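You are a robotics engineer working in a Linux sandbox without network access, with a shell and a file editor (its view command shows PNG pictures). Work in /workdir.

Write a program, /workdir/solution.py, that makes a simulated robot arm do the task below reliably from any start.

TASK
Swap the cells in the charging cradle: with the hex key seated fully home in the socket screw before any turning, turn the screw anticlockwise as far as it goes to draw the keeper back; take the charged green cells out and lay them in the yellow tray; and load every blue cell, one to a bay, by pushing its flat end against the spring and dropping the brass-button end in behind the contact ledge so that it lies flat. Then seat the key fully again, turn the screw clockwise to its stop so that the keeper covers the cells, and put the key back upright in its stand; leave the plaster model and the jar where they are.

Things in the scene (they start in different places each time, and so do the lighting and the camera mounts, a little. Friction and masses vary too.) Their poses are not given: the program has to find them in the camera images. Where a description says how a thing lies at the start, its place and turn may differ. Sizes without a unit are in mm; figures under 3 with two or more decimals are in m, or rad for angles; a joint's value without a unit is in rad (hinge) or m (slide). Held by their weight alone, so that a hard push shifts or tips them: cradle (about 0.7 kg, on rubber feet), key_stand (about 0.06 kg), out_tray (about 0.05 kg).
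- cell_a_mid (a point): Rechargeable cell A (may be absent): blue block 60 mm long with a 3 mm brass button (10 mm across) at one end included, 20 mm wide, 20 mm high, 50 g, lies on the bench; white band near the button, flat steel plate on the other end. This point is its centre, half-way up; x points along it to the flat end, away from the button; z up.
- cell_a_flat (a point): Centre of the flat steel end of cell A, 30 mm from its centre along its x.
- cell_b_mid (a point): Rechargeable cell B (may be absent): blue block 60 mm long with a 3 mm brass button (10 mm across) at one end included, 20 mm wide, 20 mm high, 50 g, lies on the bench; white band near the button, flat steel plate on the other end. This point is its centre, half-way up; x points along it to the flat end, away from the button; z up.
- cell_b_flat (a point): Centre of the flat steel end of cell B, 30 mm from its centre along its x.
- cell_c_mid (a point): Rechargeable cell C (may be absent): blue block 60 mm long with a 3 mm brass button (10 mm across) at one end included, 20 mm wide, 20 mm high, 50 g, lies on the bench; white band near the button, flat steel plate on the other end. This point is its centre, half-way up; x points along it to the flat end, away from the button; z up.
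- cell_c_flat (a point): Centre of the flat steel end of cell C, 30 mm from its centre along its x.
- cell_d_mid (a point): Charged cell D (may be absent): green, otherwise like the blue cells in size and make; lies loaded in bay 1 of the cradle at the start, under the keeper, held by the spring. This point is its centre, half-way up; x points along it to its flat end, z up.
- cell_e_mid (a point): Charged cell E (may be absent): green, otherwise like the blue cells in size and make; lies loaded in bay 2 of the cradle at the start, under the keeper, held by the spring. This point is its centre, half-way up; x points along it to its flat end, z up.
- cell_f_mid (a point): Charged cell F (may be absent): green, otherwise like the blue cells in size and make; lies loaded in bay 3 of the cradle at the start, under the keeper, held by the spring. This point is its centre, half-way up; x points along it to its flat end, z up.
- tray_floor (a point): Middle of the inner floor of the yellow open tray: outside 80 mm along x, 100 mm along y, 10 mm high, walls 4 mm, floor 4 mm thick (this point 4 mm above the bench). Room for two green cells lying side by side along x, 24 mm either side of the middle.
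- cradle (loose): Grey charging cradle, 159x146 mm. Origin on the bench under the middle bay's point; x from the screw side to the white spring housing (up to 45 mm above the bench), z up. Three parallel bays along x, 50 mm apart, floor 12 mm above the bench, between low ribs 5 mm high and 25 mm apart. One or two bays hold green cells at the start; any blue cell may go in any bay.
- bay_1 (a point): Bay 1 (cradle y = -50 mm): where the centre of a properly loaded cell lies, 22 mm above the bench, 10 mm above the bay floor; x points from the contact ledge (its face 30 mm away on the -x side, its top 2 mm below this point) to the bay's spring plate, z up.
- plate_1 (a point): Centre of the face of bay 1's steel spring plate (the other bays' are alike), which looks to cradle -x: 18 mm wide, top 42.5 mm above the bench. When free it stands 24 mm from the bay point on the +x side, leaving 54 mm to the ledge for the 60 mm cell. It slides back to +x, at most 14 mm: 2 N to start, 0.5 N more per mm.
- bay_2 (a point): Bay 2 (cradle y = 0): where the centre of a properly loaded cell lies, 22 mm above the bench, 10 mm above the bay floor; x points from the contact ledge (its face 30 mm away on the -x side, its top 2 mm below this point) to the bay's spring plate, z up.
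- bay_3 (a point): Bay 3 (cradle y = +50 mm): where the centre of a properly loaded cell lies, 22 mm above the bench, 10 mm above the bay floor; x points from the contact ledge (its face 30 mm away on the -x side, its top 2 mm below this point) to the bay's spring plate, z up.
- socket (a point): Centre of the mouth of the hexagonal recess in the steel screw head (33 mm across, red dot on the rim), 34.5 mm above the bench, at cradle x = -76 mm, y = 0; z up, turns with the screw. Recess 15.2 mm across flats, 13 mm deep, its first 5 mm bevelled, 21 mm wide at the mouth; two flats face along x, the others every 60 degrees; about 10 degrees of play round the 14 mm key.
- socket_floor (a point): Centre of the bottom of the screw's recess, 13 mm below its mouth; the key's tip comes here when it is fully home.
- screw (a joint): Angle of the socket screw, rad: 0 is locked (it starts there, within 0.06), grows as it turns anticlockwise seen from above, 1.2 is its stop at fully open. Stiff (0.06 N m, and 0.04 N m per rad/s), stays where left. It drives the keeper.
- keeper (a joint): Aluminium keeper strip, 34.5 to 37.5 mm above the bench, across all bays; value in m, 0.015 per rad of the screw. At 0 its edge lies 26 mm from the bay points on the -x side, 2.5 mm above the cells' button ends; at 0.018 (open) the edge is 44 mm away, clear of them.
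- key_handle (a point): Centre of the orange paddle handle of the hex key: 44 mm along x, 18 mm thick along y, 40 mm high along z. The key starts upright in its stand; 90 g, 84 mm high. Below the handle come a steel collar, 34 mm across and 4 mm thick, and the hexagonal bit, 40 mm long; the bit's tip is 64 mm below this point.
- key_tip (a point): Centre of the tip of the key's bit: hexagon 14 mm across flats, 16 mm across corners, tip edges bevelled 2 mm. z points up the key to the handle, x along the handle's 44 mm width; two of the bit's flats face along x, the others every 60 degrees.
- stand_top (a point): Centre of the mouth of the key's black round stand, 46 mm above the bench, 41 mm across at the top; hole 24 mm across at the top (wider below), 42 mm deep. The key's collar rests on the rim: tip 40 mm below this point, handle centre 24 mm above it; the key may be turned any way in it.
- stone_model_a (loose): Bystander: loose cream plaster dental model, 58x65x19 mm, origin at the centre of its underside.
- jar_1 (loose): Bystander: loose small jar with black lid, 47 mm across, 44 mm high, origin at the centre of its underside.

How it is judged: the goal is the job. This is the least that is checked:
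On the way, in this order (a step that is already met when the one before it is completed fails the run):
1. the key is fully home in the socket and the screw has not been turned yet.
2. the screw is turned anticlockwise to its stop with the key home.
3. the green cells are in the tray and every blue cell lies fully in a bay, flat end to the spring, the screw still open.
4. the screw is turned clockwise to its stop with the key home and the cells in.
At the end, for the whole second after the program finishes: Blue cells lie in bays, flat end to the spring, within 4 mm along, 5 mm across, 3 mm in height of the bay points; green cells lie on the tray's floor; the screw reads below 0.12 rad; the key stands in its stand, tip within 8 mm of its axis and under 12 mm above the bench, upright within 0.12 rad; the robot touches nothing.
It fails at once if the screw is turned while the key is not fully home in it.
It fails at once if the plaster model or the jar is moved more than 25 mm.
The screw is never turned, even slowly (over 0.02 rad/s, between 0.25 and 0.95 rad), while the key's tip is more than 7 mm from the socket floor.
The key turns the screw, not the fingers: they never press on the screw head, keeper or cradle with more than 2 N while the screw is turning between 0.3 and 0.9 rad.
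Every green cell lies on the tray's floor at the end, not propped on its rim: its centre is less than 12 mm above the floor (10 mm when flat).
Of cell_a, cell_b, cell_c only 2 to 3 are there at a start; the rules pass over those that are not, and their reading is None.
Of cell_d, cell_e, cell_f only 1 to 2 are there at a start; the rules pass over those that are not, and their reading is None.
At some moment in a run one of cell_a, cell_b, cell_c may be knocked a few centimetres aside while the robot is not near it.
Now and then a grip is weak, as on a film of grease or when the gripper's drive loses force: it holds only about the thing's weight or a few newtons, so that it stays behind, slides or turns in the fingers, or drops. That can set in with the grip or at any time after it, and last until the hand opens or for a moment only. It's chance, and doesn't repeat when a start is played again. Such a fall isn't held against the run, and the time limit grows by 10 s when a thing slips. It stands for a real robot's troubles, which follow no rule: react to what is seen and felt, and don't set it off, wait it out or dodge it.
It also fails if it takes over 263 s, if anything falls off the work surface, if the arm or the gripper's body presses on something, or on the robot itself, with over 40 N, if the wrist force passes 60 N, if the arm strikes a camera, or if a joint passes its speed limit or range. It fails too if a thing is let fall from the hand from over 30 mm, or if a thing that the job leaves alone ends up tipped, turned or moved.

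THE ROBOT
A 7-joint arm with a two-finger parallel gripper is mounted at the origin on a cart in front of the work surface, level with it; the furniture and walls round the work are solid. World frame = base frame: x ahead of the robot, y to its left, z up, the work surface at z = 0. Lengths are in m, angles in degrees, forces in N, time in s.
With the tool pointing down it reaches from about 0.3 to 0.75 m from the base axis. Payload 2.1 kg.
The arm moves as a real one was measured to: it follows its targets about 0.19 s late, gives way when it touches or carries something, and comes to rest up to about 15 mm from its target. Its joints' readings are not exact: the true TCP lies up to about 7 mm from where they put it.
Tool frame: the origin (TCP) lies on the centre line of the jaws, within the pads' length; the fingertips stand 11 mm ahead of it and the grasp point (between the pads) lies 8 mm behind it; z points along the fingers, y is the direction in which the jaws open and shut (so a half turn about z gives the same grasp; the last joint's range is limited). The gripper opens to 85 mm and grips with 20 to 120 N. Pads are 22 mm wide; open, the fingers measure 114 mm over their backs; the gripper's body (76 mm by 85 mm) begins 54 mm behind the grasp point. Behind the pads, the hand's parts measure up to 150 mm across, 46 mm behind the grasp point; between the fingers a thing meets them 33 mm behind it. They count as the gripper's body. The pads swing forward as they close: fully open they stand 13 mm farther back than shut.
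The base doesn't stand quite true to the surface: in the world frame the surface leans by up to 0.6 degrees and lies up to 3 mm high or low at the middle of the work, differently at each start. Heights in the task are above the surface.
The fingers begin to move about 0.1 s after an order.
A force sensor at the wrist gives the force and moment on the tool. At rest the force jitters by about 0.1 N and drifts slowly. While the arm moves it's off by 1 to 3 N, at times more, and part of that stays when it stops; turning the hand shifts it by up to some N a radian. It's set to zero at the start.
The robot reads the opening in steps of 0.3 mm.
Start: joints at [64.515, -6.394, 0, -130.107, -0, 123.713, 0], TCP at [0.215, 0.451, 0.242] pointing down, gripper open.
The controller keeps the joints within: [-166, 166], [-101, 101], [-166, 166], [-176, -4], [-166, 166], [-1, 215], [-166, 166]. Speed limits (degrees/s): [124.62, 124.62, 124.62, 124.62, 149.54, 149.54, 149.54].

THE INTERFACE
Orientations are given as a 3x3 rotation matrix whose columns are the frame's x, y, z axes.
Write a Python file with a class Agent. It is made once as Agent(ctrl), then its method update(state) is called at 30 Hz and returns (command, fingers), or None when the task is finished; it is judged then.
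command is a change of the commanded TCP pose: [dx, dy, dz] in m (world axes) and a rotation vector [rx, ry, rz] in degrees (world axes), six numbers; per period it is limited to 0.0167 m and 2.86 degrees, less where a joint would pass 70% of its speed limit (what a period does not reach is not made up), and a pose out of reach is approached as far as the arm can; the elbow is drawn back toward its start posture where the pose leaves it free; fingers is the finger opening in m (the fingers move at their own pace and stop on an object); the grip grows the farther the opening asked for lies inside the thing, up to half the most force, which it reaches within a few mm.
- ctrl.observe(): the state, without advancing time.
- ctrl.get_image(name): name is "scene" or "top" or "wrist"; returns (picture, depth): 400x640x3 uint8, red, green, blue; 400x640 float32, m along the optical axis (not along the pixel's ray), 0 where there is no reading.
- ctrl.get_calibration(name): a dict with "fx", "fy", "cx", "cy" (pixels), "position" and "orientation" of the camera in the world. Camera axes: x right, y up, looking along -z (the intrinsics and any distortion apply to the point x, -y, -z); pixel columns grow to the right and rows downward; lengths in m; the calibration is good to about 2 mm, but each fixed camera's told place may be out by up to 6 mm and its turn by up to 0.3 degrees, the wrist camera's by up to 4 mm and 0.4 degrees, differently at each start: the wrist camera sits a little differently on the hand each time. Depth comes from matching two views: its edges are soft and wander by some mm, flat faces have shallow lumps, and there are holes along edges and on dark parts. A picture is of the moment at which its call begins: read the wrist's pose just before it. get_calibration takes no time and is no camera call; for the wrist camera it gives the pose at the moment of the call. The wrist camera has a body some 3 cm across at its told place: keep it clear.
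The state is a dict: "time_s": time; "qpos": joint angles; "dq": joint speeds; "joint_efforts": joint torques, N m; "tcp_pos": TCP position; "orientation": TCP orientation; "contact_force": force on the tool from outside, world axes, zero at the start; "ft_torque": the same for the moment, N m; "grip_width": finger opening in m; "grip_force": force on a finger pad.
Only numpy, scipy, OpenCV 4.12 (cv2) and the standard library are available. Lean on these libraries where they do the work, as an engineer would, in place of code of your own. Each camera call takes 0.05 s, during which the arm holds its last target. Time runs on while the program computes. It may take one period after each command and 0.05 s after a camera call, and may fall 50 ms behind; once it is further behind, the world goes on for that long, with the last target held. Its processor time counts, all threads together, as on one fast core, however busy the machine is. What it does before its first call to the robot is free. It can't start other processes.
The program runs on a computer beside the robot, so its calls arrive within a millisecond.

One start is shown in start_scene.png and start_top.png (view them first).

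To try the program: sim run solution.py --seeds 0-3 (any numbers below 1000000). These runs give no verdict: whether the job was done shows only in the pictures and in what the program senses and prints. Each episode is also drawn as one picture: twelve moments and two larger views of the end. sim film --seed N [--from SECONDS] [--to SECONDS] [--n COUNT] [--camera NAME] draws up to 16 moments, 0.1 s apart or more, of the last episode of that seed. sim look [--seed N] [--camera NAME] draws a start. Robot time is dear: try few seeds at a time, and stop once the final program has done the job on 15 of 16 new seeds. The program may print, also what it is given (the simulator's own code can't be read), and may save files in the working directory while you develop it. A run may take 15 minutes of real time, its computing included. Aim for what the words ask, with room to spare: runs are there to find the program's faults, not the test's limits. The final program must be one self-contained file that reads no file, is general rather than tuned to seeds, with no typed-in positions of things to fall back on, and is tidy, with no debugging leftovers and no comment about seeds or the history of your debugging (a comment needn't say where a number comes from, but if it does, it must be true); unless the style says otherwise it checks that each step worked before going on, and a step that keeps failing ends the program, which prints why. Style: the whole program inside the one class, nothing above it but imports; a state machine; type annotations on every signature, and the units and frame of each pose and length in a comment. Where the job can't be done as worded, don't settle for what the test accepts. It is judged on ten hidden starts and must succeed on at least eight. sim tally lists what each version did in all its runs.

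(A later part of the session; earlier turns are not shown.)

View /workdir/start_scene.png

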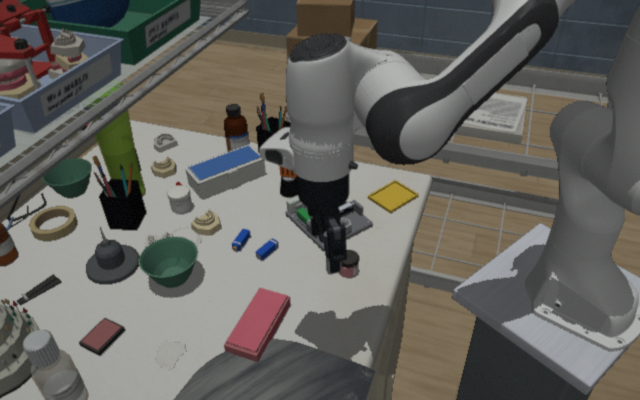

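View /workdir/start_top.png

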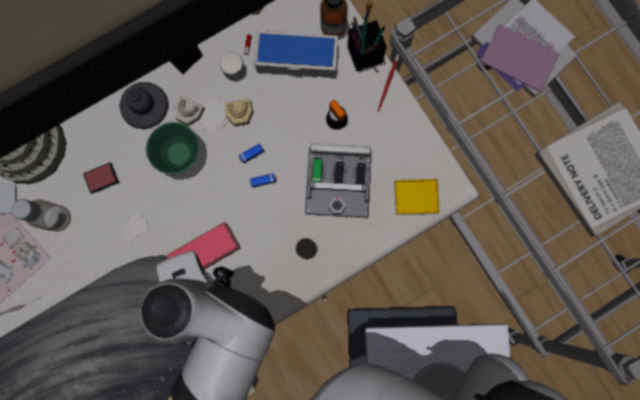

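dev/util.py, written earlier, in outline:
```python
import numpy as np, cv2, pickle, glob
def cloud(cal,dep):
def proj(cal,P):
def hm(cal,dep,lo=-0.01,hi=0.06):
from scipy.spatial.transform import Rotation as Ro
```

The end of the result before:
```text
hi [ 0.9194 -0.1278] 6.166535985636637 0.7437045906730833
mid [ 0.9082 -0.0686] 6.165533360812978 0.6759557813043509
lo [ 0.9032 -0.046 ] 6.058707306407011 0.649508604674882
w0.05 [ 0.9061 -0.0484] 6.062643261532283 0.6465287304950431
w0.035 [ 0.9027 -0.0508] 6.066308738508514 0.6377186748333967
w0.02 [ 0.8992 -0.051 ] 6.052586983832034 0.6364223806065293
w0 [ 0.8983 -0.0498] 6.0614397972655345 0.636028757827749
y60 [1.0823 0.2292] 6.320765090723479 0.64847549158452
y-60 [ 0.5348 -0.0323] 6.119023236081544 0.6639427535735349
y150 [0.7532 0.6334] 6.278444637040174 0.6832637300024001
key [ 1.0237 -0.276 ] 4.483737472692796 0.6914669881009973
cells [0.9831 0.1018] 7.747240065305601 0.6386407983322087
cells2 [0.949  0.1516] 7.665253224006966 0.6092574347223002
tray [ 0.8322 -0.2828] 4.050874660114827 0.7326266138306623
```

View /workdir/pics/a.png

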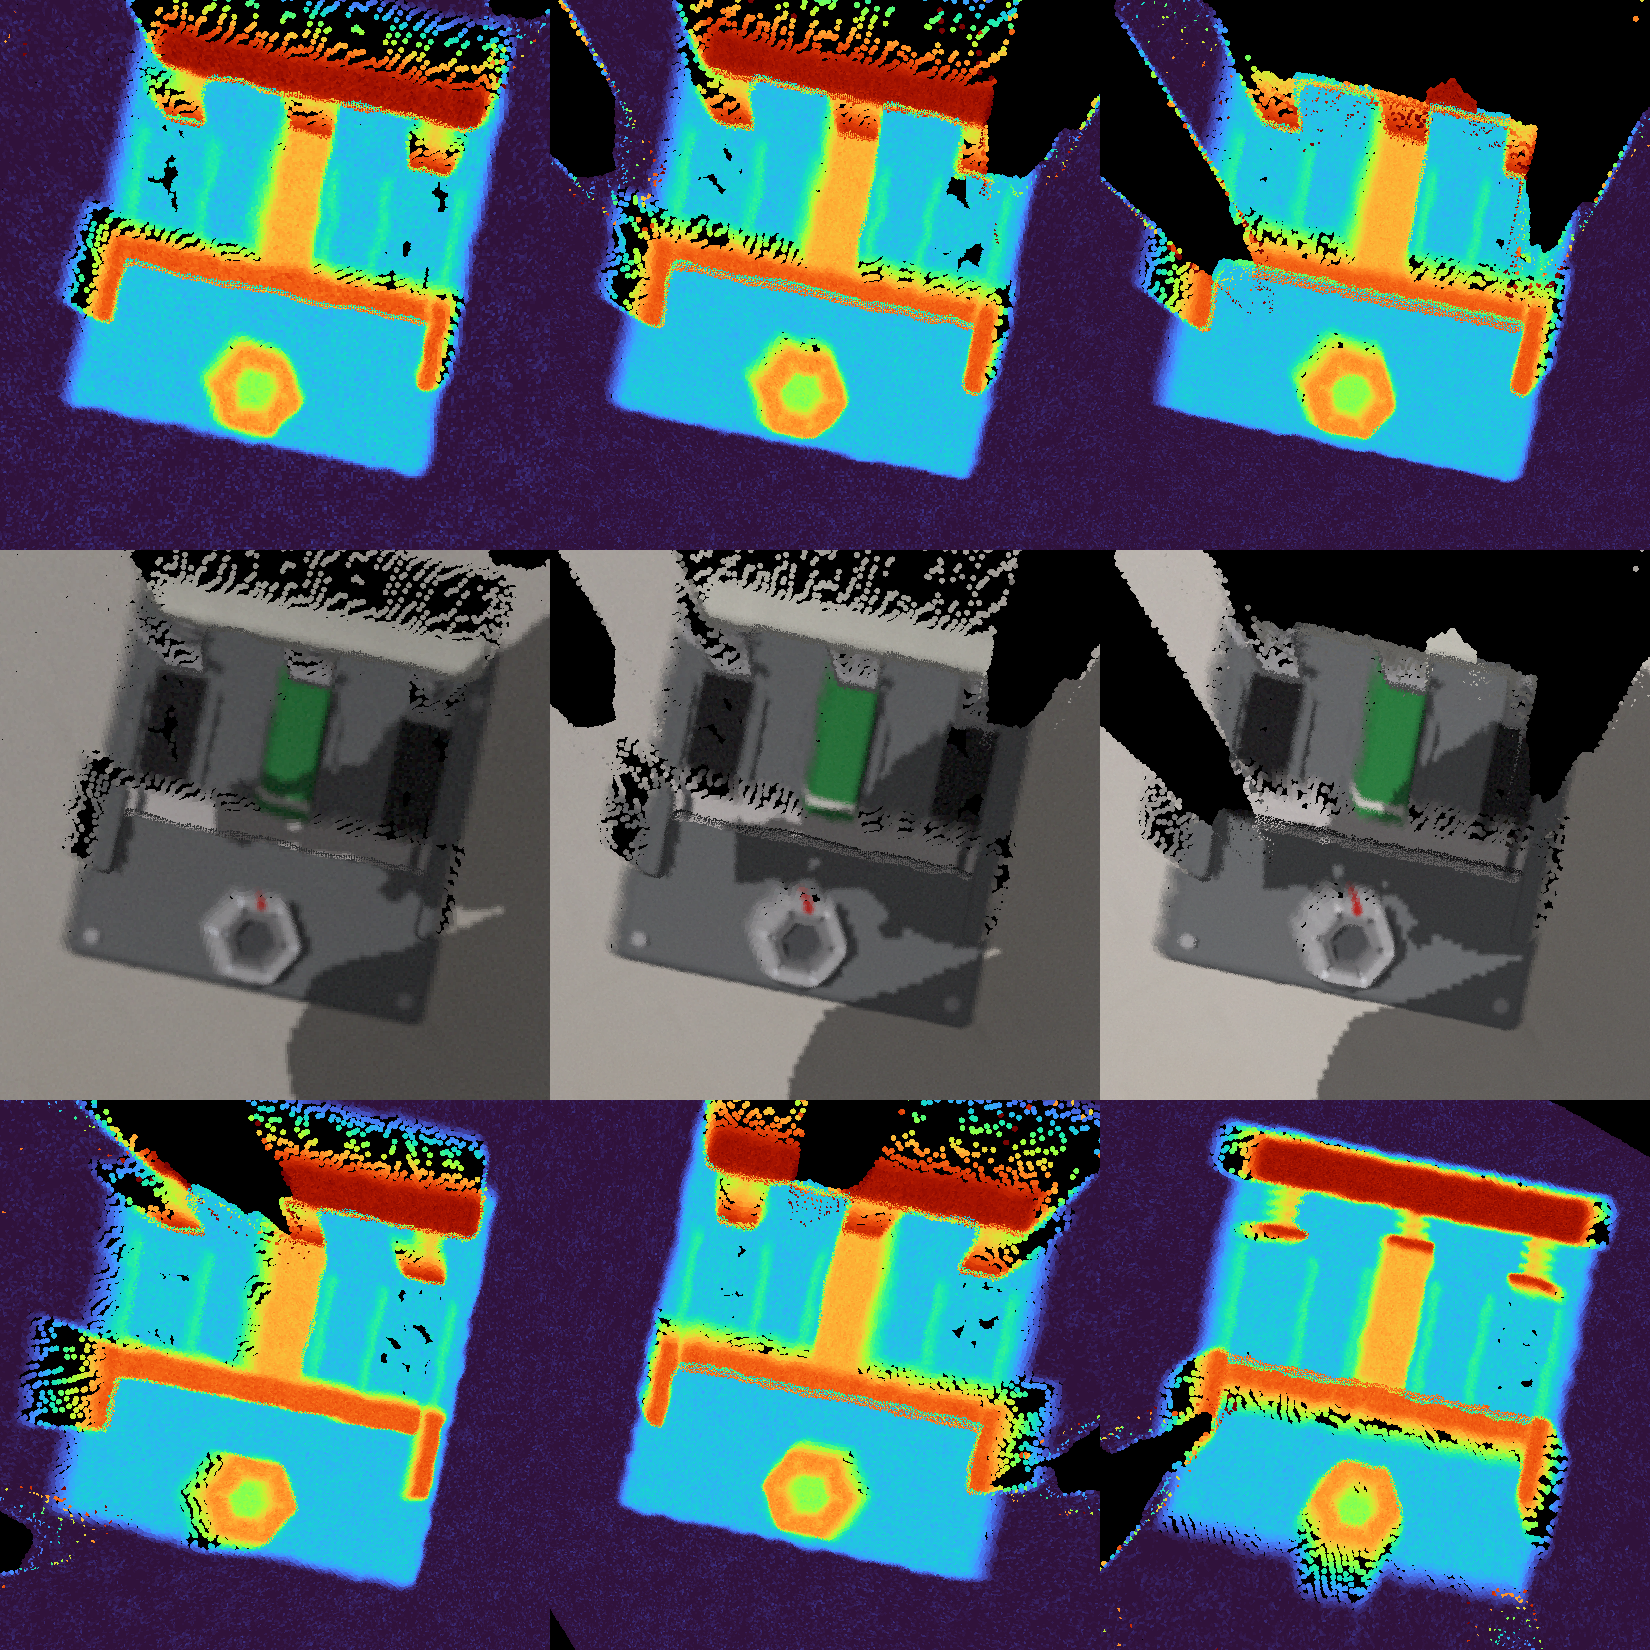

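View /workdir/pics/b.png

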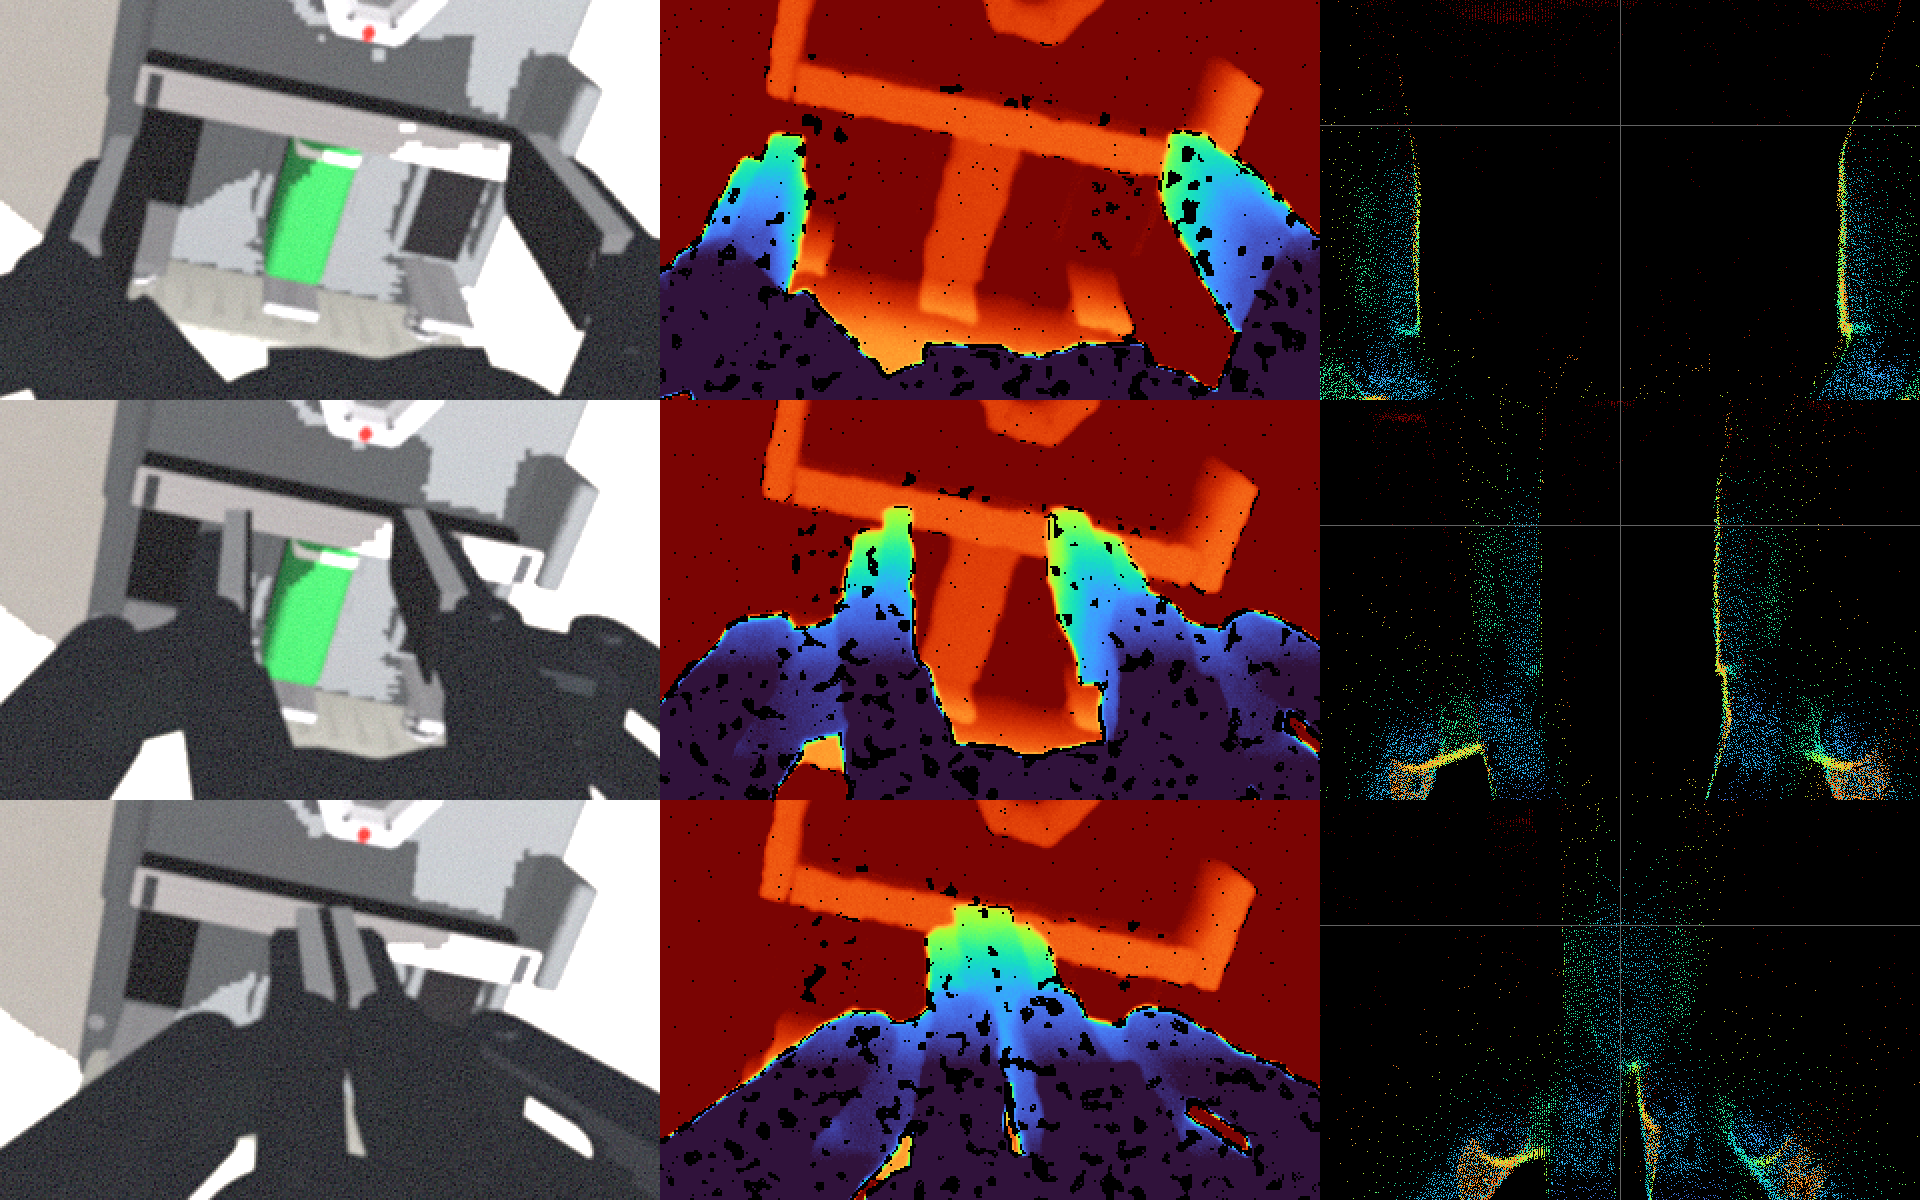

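```bash
cd /workdir; cat >> dev/util.py <<'E'
DH=[(0,.333,0),(0,0,-90),(0,.316,90),(.0825,0,90),(-.0825,.384,-90),(0,0,90),(.088,0,90)]
def fk(q,tool=.107+.1558):
    T=np.eye(4); Z=[];O=[];Ts=[]
    for (a,d,al),t in zip(DH,q):
        ca,sa=np.cos(np.radians(al)),np.sin(np.radians(al)); c,s=np.cos(t),np.sin(t)
        T=T@np.array([[c,-s,0,a],[s*ca,c*ca,-sa,-d*sa],[s*sa,c*sa,ca,d*ca],[0,0,0,1]]); Z.append(T[:3,2]);O.append(T[:3,3]);Ts.append(T)
    p=T[:3,3]+T[:3,2]*tool
    J=np.array([np.r_[np.cross(z,p-o),z] for z,o in zip(Z,O)]).T
    return p,T[:3,:3],J,Ts
E
cat > dev/a3.py <<'E'
from util import *
log,pics=pickle.load(open('/workdir/data/p1.pkl','rb'))
t=np.array([l[0]['time_s'] for l in log]); P=np.array([l[0]['tcp_pos'] for l in log]); C=np.array([l[1] for l in log])
g=lambda k:np.array([l[0][k] for l in log])
q=np.radians(g('qpos')); tau=g('joint_efforts')
for i in (0,300,900): p,R,J,_=fk(q[i]); print(p-P[i],Ro.from_matrix(R.T@log[i][0]['orientation']).as_rotvec(degrees=True))
m=(t>15.9)&(t<18.9)
i=np.where(m)[0][0]; J=fk(q[i])[2]
for d in range(0,5):
    A=np.c_[np.roll(C[:,2],d)[m],np.ones(m.sum())]; c,res=np.linalg.lstsq(A,tau[m],rcond=None)[:2]; print(d,c[0],res.sum())
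    if d==2: k=c[0]
dq=np.linalg.pinv(J)[:,2]; print('dq',dq,'k/dq',k/dq,'wrench',np.linalg.pinv(J.T)@k)
print(np.diff(t).max(), np.diff(t).min())
m=(t>8)&(t<22)
plot(t[m],[('tau',tau[m]-tau[m][0]),('q',np.clip(np.degrees(q[m]-q[m][0]),-2.5,2.5)),('c',np.clip(C[m]-C[m][0],-.01,.01))],H=350)
E
python3 dev/a3.py
```

View /workdir/pics/a.png

```text
[-0.     -0.      0.0066] [ 0.  0. -0.]
[0.     0.0001 0.0066] [ 0. -0.  0.]
[-0.0001  0.      0.0066] [0. 0. 0.]
0 [  -0.1035 -240.6096   -7.9544  131.3322    1.4962  -24.1082    0.206 ] 5.525344084374225
1 [  -0.4209 -249.363    -7.1565  136.1279    1.3386  -24.944     0.2057] 3.859605411650762
2 [  -0.7268 -258.6015   -6.4042  141.1087    1.1987  -25.8789    0.1252] 2.0934901110655764
3 [  -0.9388 -268.2296   -5.5473  146.3996    0.9724  -26.8566    0.0752] 0.23770316601433086
4 [  -1.3295 -268.1409   -4.6626  146.3578    0.7892  -26.7433    0.1033] 1.2064709137872693
dq [ 0.011  -2.3397 -0.0162  0.1128 -0.044  -2.4523  0.0264] k/dq [ -66.1411  110.5284  394.418  1251.2861  -27.2457   10.5528    4.7489] wrench [-65.4262 -32.8272 684.4686 -25.4003  60.3109  -0.8959]
0.08330000000000126 0.033299999999997
```

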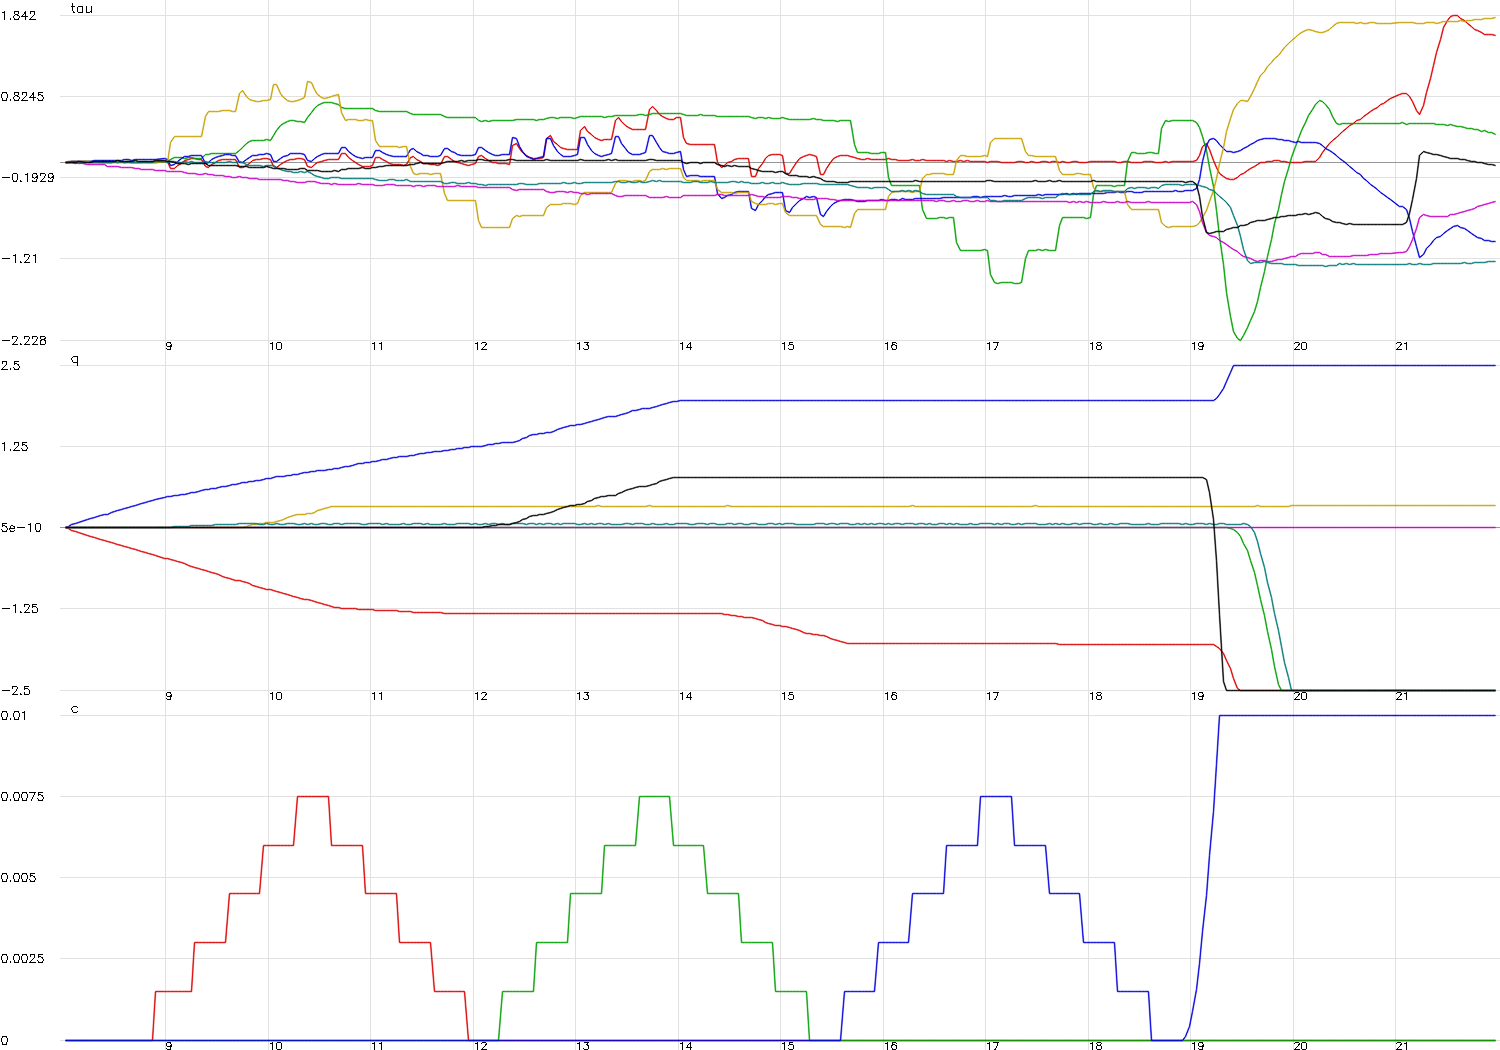

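```bash
cd /workdir; cat > dev/model.py <<'E'
from util import *
LK=[(4.970684,(0.003875,0.002081,-0.04762),(0.70337,0.70661,0.009117)),(0.646926,(-0.003141,-0.02872,0.003495),(0.007962,0.02811,0.025995)),(3.228604,(0.027518,0.039252,-0.066502),(0.037242,0.036155,0.01083)),(3.587895,(-0.05317,0.104419,0.027454),(0.025853,0.019552,0.028323)),(1.225946,(-0.011953,0.041065,-0.038437),(0.035549,0.029474,0.008627)),(1.666555,(0.060149,-0.014117,-0.010517),(0.001964,0.004354,0.005433)),(1.75,(0.004,-0.002,0.12),(0.018,0.016,0.006))]
def dyn(q):
    p,R,J,Ts=fk(q,.2694); M=np.eye(7)*.1; G=np.zeros(7)
    for i,(m,c,I) in enumerate(LK):
        pc=Ts[i][:3,:3]@c+Ts[i][:3,3]; Jv=np.zeros((3,7));Jw=np.zeros((3,7))
        for j in range(i+1): Jw[:,j]=Ts[j][:3,2]; Jv[:,j]=np.cross(Ts[j][:3,2],pc-Ts[j][:3,3])
        M+=m*Jv.T@Jv+Jw.T@Ts[i][:3,:3]@np.diag(I)@Ts[i][:3,:3].T@Jw; G+=m*9.81*Jv[2]
    return M,G
if __name__=='__main__':
    log,pics=pickle.load(open('/workdir/data/p1.pkl','rb'))
    g=lambda k:np.array([l[0][k] for l in log]); t=g('time_s')
    q=np.radians(g('qpos')); tau=g('joint_efforts'); dq=np.gradient(q,t,axis=0); ddq=np.gradient(dq,t,axis=0)
    D=[dyn(x) for x in q]; G=np.array([d[1] for d in D]); A=np.array([d[0]@a for d,a in zip(D,ddq)])
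    for j in range(7):
        m=abs(dq[:,j])>.01
        X=np.c_[np.sign(dq[:,j]),dq[:,j],np.ones(len(t)),G[:,j],A[:,j]][m]; c=np.linalg.lstsq(X,tau[m,j],rcond=None)[0]; print(j,m.sum(),c,(X@c-tau[m,j]).std())
    # stiffness check on stuck steps
    C=np.array([l[1] for l in log])
    Kq=np.diag([40,30,50,25,35,25,10.]);Kx=np.diag([400,400,400,15,15,15.])
    i=np.searchsorted(t,17)
    for tool in (.107,.2694):
        J=fk(q[i],.2694)[2]; Jf=fk(q[i],tool)[2]; K=Kq+Jf.T@Kx@Jf
        print(tool,K@np.linalg.pinv(J)[:,2],K@np.linalg.pinv(J)[:,0]); print(J@np.linalg.inv(K)@J.T*1e3)
    for a,b in((8.9,9.2),(11.25,11.55),(11.6,11.9),(11.93,12.2)):
        print((tau[np.searchsorted(t,b)]-tau[np.searchsorted(t,a)])/.0015,np.degrees(q[np.searchsorted(t,b)]-q[np.searchsorted(t,a)]))
E
cd dev; python3 model.py
```

```text
0 600 [ 0.9159 -1.5024  0.239   0.      0.8504] 0.11325150740186161
1 326 [ 1.0614  0.5974 -0.1752  0.9952  0.9828] 0.13594438775079515
2 607 [ 0.6198 -1.6167  0.3687  0.9307  0.7967] 0.0935696682178194
3 311 [ 0.935  -0.0641 -0.904   1.0273  0.9488] 0.0919375532127971
4 104 [ 1.1981 -1.0762  0.1258  0.9083 -0.2177] 0.04183950329289337
5 315 [ 0.5942  0.158   2.5244 -0.0312  1.047 ] 0.04596315066093003
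6 551 [ 0.4075 -0.059  -0.0047  3.4499  0.3391] 0.0146551877755624
0.107 [   0.4394 -270.728    -1.2712  147.2834   -1.5223  -26.446     0.2634] [-98.9813  28.4466 -93.0214 222.2648   7.0334  12.837   -8.7099]
[[ 2.5244  0.0937  0.7319  1.3901 -4.9347 -0.3112]
 [ 0.0937  2.3418  0.3166  2.229  -1.4164  0.7665]
 [ 0.7319  0.3166  1.7296  1.0501 -2.3888  0.0042]
 [ 1.3901  2.229   1.0501  9.3376 -5.21   -3.1657]
 [-4.9347 -1.4164 -2.3888 -5.21   19.2417 -1.2888]
 [-0.3112  0.7665  0.0042 -3.1657 -1.2888 43.5375]]
0.2694 [   0.4394 -270.2149   -1.3009  146.7723   -1.6107  -26.9572    0.2634] [-98.6297 -31.0105 -97.5756 282.028   -6.6816  72.5891  -8.7099]
[[ 1.7136 -0.1223  0.4137  0.7653 -2.5167 -0.4833]
 [-0.1223  1.9496  0.1768  1.0125 -0.7837  1.156 ]
 [ 0.4137  0.1768  1.6142  0.7221 -1.6131 -0.0018]
 [ 0.7653  1.0125  0.7221  7.9884 -3.2508 -3.5879]
 [-2.5167 -0.7837 -1.6131 -3.2508 14.0859 -1.4463]
 [-0.4833  1.156  -0.0018 -3.5879 -1.4463 44.2372]]
[ 20.2651  36.0916  23.6523 216.7191 -29.5596  -7.3829 -26.1632] [-0.144   0.0001  0.0966  0.0002 -0.      0.0201 -0.0003]
[   9.2046  -23.1207   12.395  -222.9215   -3.1513  -12.4407   20.1554] [-0.0222 -0.0001  0.0713 -0.0005  0.0001  0.0002 -0.0001]
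[   3.8052  -23.3218    8.7286 -223.5508   -3.3871  -10.2871   18.0685] [-0.0128 -0.      0.0648 -0.0002  0.0001  0.0003  0.0001]
[  21.0512  -28.724     0.2423 -223.6962  -11.6162  -16.0351    1.0537] [-0.0071 -0.0002  0.0549  0.0001 -0.0004 -0.0001  0.0339]
```

```bash
cd /workdir; cat > dev/plant.py <<'E'
from model import *
Kq=np.diag([40,30,50,25,35,25,10.]);Kx=np.diag([400,400,400,15,15,15.]);Dq=np.diag([4,6,5,5,3,2,1.]);Dx=np.diag([37,37,37,2,2,2.])
FR=np.array([.85,1.08,.55,.93,1.12,.6,.4]); Q0=np.radians([64.515,-6.394,0,-130.107,0,123.713,0])
class Plant:
    def __init__(s,q=Q0,fr=FR,bias=np.zeros(7),delay=2,kn=.01):
        s.q=q.copy();s.v=np.zeros(7);s.qd=q.copy();s.buf=[q.copy()]*(delay+1);s.fr=fr;s.bias=bias;s.kn=kn;s.tf=np.zeros(7)
        s.p,s.R=fk(q,.2694)[:2]; s.W=np.zeros(6)
    def state(s):
        p,R,J,_=fk(s.q,.2694); return dict(tcp_pos=p,orientation=R,qpos=np.degrees(s.q),dq=np.degrees(s.v))
    def step(s,d,dt=1/30):
        s.p=s.p+d[:3]; s.R=Ro.from_rotvec(d[3:],degrees=True).as_matrix()@s.R
        for it in range(2):
            p,R,J,_=fk(s.qd,.2694); Ji=np.linalg.pinv(J)
            s.qd=s.qd+Ji@np.r_[s.p-p,Ro.from_matrix(s.R@R.T).as_rotvec()]+(it==0)*s.kn*(np.eye(7)-Ji@J)@(Q0-s.qd)
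        s.buf=s.buf[1:]+[s.qd.copy()]
        M,_=dyn(s.q); Jf=fk(s.q,.107)[2]; J=fk(s.q,.2694)[2]; K=Kq+Jf.T@Kx@Jf; D=Dq+Jf.T@Dx@Jf
        n=5;h=dt/n; Ai=np.linalg.inv(M+h*D)
        for k in range(n):
            v=Ai@(M@s.v+h*(K@(s.buf[0]-s.q)+s.bias+J.T@s.W+s.tf))
            for it in range(4):
                for j in range(7):
                    new=min(max(s.tf[j]-v[j]/(h*Ai[j,j]),-s.fr[j]),s.fr[j]); v=v+Ai[:,j]*h*(new-s.tf[j]); s.tf[j]=new
            s.v=v; s.q=s.q+h*v
if __name__=='__main__':
    log,pics=pickle.load(open('/workdir/data/p1.pkl','rb'))
    t=np.array([l[0]['time_s'] for l in log]); P=np.array([l[0]['tcp_pos'] for l in log]); C=np.array([l[1] for l in log]); Q=np.array([l[0]['qpos'] for l in log])
    for delay,kn in((1,.01),(2,.005),(2,.02),(2,.01)):
        pl=Plant(delay=delay,kn=kn); S=[];q=[]
        for i,l in enumerate(log):
            S.append(pl.state()['tcp_pos']); q.append(np.degrees(pl.q))
            pl.step(np.r_[l[1]-pl.p,Ro.from_matrix(l[2]@pl.R.T).as_rotvec(degrees=True)],t[i+1]-t[i] if i+1<len(t) else .03)
        S=np.array(S);print(delay,kn,(S-P).std(0)*1e3,(np.array(q)-Q).std(0))
    plot(t,[(a,np.clip(np.c_[P[:,i]-C[:,i],S[:,i]-C[:,i]]*1e3,-15,15)) for i,a in enumerate('xyz')]+[('q3',np.c_[Q[:,2],np.array(q)[:,2]])])
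E
cd dev; time python3 plant.py
```

View /workdir/pics/a.png

```text
1 0.01 [3.0764 4.0093 1.9207] [5.2262 0.698  4.8034 0.6959 2.7955 0.4953 2.477 ]
2 0.005 [1.5801 2.1113 1.171 ] [5.0667 0.6889 4.8976 0.4404 3.2407 0.4344 1.9157]
2 0.02 [1.5915 2.0097 1.1989] [5.5057 0.5091 5.1106 0.4322 2.4695 0.3211 1.8764]
2 0.01 [1.5709 2.0431 1.1819] [5.1775 0.595  4.861  0.4379 2.7942 0.3763 1.8442]

real	0m20.044s
user	0m20.544s
sys	0m0.071s
```

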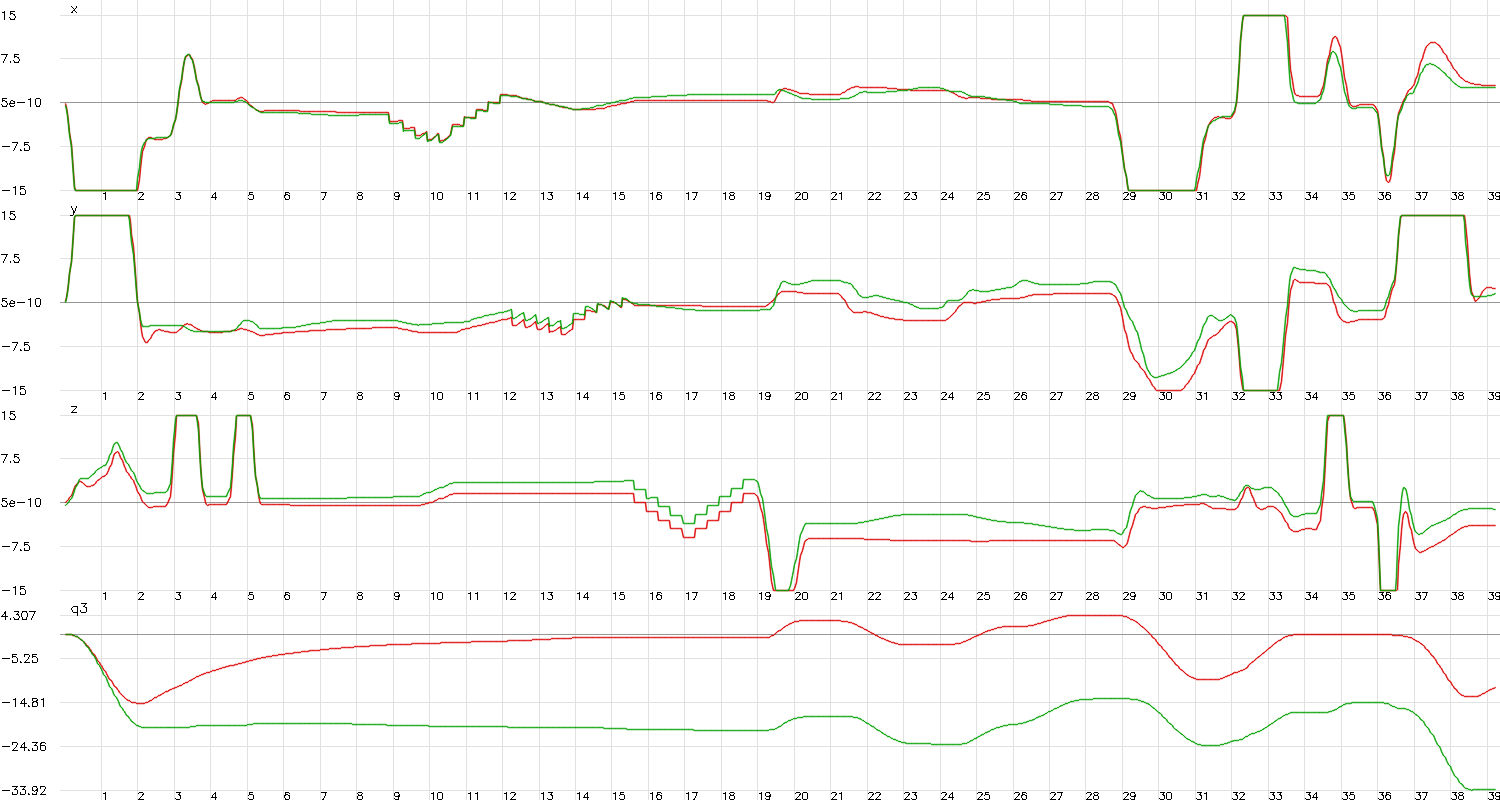

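```bash
cd /workdir/dev; sed -i 's|+(it==0)\*s.kn\*(np.eye(7)-Ji@J)@(Q0-s.qd)|+(it==0)*s.kn*(np.eye(7)-Ji@J)[:,2]*(0-s.qd[2])|; s/kn=.01)/kn=.04)/' plant.py
cat > tune.py <<'E'
import os; os.environ['OMP_NUM_THREADS']='1'; os.environ['OPENBLAS_NUM_THREADS']='1'
from plant import *
import sys
def down(y):
    c,s=np.cos(np.radians(y)),np.sin(np.radians(y)); return np.array([[c,s,0],[s,-c,0],[0,0,-1.]])
MOV=[([.48,.2,.14],0,1.5),([.48,.2,.05],0,.8),([.483,.198,.05],2,.2),([.483,.198,.03],2,1),([.483,.198,.12],2,.6),([.66,.25,.12],50,1.2),([.66,.25,.07],50,.8),([.66,.25,.14],50,.6),([.42,.42,.1],-40,1.6),([.42,.42,.02],-40,.8),([.43,.42,.02],-40,.6)]
def run(x,fs=1.,load=0.,show=False):
    kp,ki,al,e0,ic,lag,av,kd=x
    pl=Plant(fr=FR*fs); pl.W[2]=-1.2-load
    p,R=pl.p.copy(),pl.R.copy(); hist=[(p,R)]*3; mp,mR=p.copy(),R.copy(); I=np.zeros(6); cost=0; L=[]; ep=np.zeros(6)
    for tp,ty,T in MOV:
        p0,R0=p.copy(),R.copy(); rv=Ro.from_matrix(down(ty)@R0.T).as_rotvec(); n=int(T*30)
        for i in range(1,n+36):
            u=min(1,i/n); u=u*u*(3-2*u); pp,Rp=p,R
            p=p0+(np.array(tp)-p0)*u; R=Ro.from_rotvec(rv*u).as_matrix()@R0
            v=np.r_[p-pp,Ro.from_matrix(R@Rp.T).as_rotvec()]*30
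            hist=hist[1:]+[(p,R)]
            st=pl.state(); q=np.radians(st['qpos'])
            e=np.r_[mp-st['tcp_pos'],Ro.from_matrix(mR@st['orientation'].T).as_rotvec()]
            mp=mp+lag*(hist[0][0]-mp); mR=Ro.from_rotvec(lag*Ro.from_matrix(hist[0][1]@mR.T).as_rotvec()).as_matrix()@mR
            J=fk(q,.2694)[2]; Jf=fk(q,.107)[2]; K=Kq+Jf.T@Kx@Jf; Ji=np.linalg.pinv(J)
            eq=Ji@e; vq=Ji@v
            I=I+ki/30*J@np.clip(eq,-ic,ic)
            off=kp*J@np.clip(eq,-.02,.02)+I+J@np.linalg.solve(K,al*FR*np.tanh(eq/e0+vq*av))+kd*J@np.clip(Ji@(e-ep),-.002,.002); ep=e
            cp=p+off[:3]; cR=Ro.from_rotvec(off[3:]).as_matrix()@R
            pl.step(np.r_[cp-pl.p,Ro.from_matrix(cR@pl.R.T).as_rotvec(degrees=True)])
            ef=np.r_[p-st['tcp_pos'],Ro.from_matrix(R@st['orientation'].T).as_rotvec()]
            if i>n+10: cost+=np.linalg.norm(ef[:3])*1e3+np.linalg.norm(ef[3:])*80
            elif T<=1:
                d=np.array(tp)-p0; d/=np.linalg.norm(d); cost+=.5*np.linalg.norm(ef[:3]-d*(ef[:3]@d))*1e3
            L.append(np.r_[ef,off])
    return np.array(L) if show else cost/len(L)
def score(x): return run(x,1,0)+.5*run(x,.75,.9)+.5*run(x,1.25,.5)
if __name__=='__main__':
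    from multiprocessing import Pool
    x=np.array([.5,3,.5,.003,.005,.3,50,1]); rng=np.random.default_rng(0)
    print(run([0,0,0,1,1,.3,0,0]),run(x))
    with Pool(4) as P:
        for it in range(12):
            X=x*np.exp(rng.normal(size=(16,8))*(.45 if it<6 else .25)); X[:,5]=np.clip(X[:,5],.1,.9); X[0]=x
            S=np.array(P.map(score,X)); o=np.argsort(S)[:4]; x=np.exp(np.log(X[o]).mean(0)); print(S[0],S[o[0]],x,flush=True)
    L=run(x,1,.5,True); t=np.arange(len(L))/30
    plot(t,[('e',np.clip(L[:,:3]*1e3,-3,3)),('r',np.clip(np.degrees(L[:,3:6]),-1.5,1.5)),('off',L[:,6:9]*1e3)],H=300)
E
time python3 tune.py
```

View /workdir/pics/a.png

```text
3.87949176527359 0.9058868804539849
1.8827511061027562 1.460669796738471 [ 0.5309  3.6487  0.7202  0.0024  0.0047  0.295  50.4766  1.6078]
1.3792581688033008 1.3792581688033008 [ 0.5985  3.7918  0.5193  0.0023  0.0062  0.3041 46.508   1.0842]
1.6676138193484213 1.1981490542638074 [ 0.6867  2.6016  0.8133  0.0016  0.0052  0.3018 56.6045  1.2989]
1.3950691820400762 1.3950691820400762 [ 0.8227  3.1845  0.8558  0.0021  0.0059  0.2678 33.9667  1.2669]
1.4096498257785286 1.3831849819940432 [ 0.6834  2.3038  0.7911  0.0021  0.005   0.3252 28.4653  1.2684]
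1.3798174813288353 1.3798174813288353 [ 0.5976  2.5623  0.7587  0.0016  0.0068  0.3107 29.1425  1.2624]
1.4411881950278294 1.395143967565558 [ 0.5461  2.4938  0.7487  0.0016  0.0064  0.2771 30.6457  1.4208]
1.4510655192351836 1.311251132424444 [ 0.5315  2.3366  0.8055  0.0017  0.0053  0.3131 30.6895  1.2397]
1.3763561418582744 1.3330418455373945 [ 0.4562  2.5186  0.852   0.0016  0.0053  0.3232 27.0072  1.4629]
1.3757518701723035 1.3757518701723035 [ 0.4091  2.2889  0.8449  0.0018  0.0065  0.2914 30.877   1.2887]
1.4148460398754155 1.3047341570421884 [ 0.4751  2.2855  0.8647  0.0018  0.0067  0.2944 33.471   1.4615]
1.3811057545645062 1.2509602460265277 [ 0.4753  2.1262  0.8177  0.0016  0.0058  0.3129 34.0924  1.7481]

real	9m36.624s
user	36m10.619s
sys	0m0.224s
```

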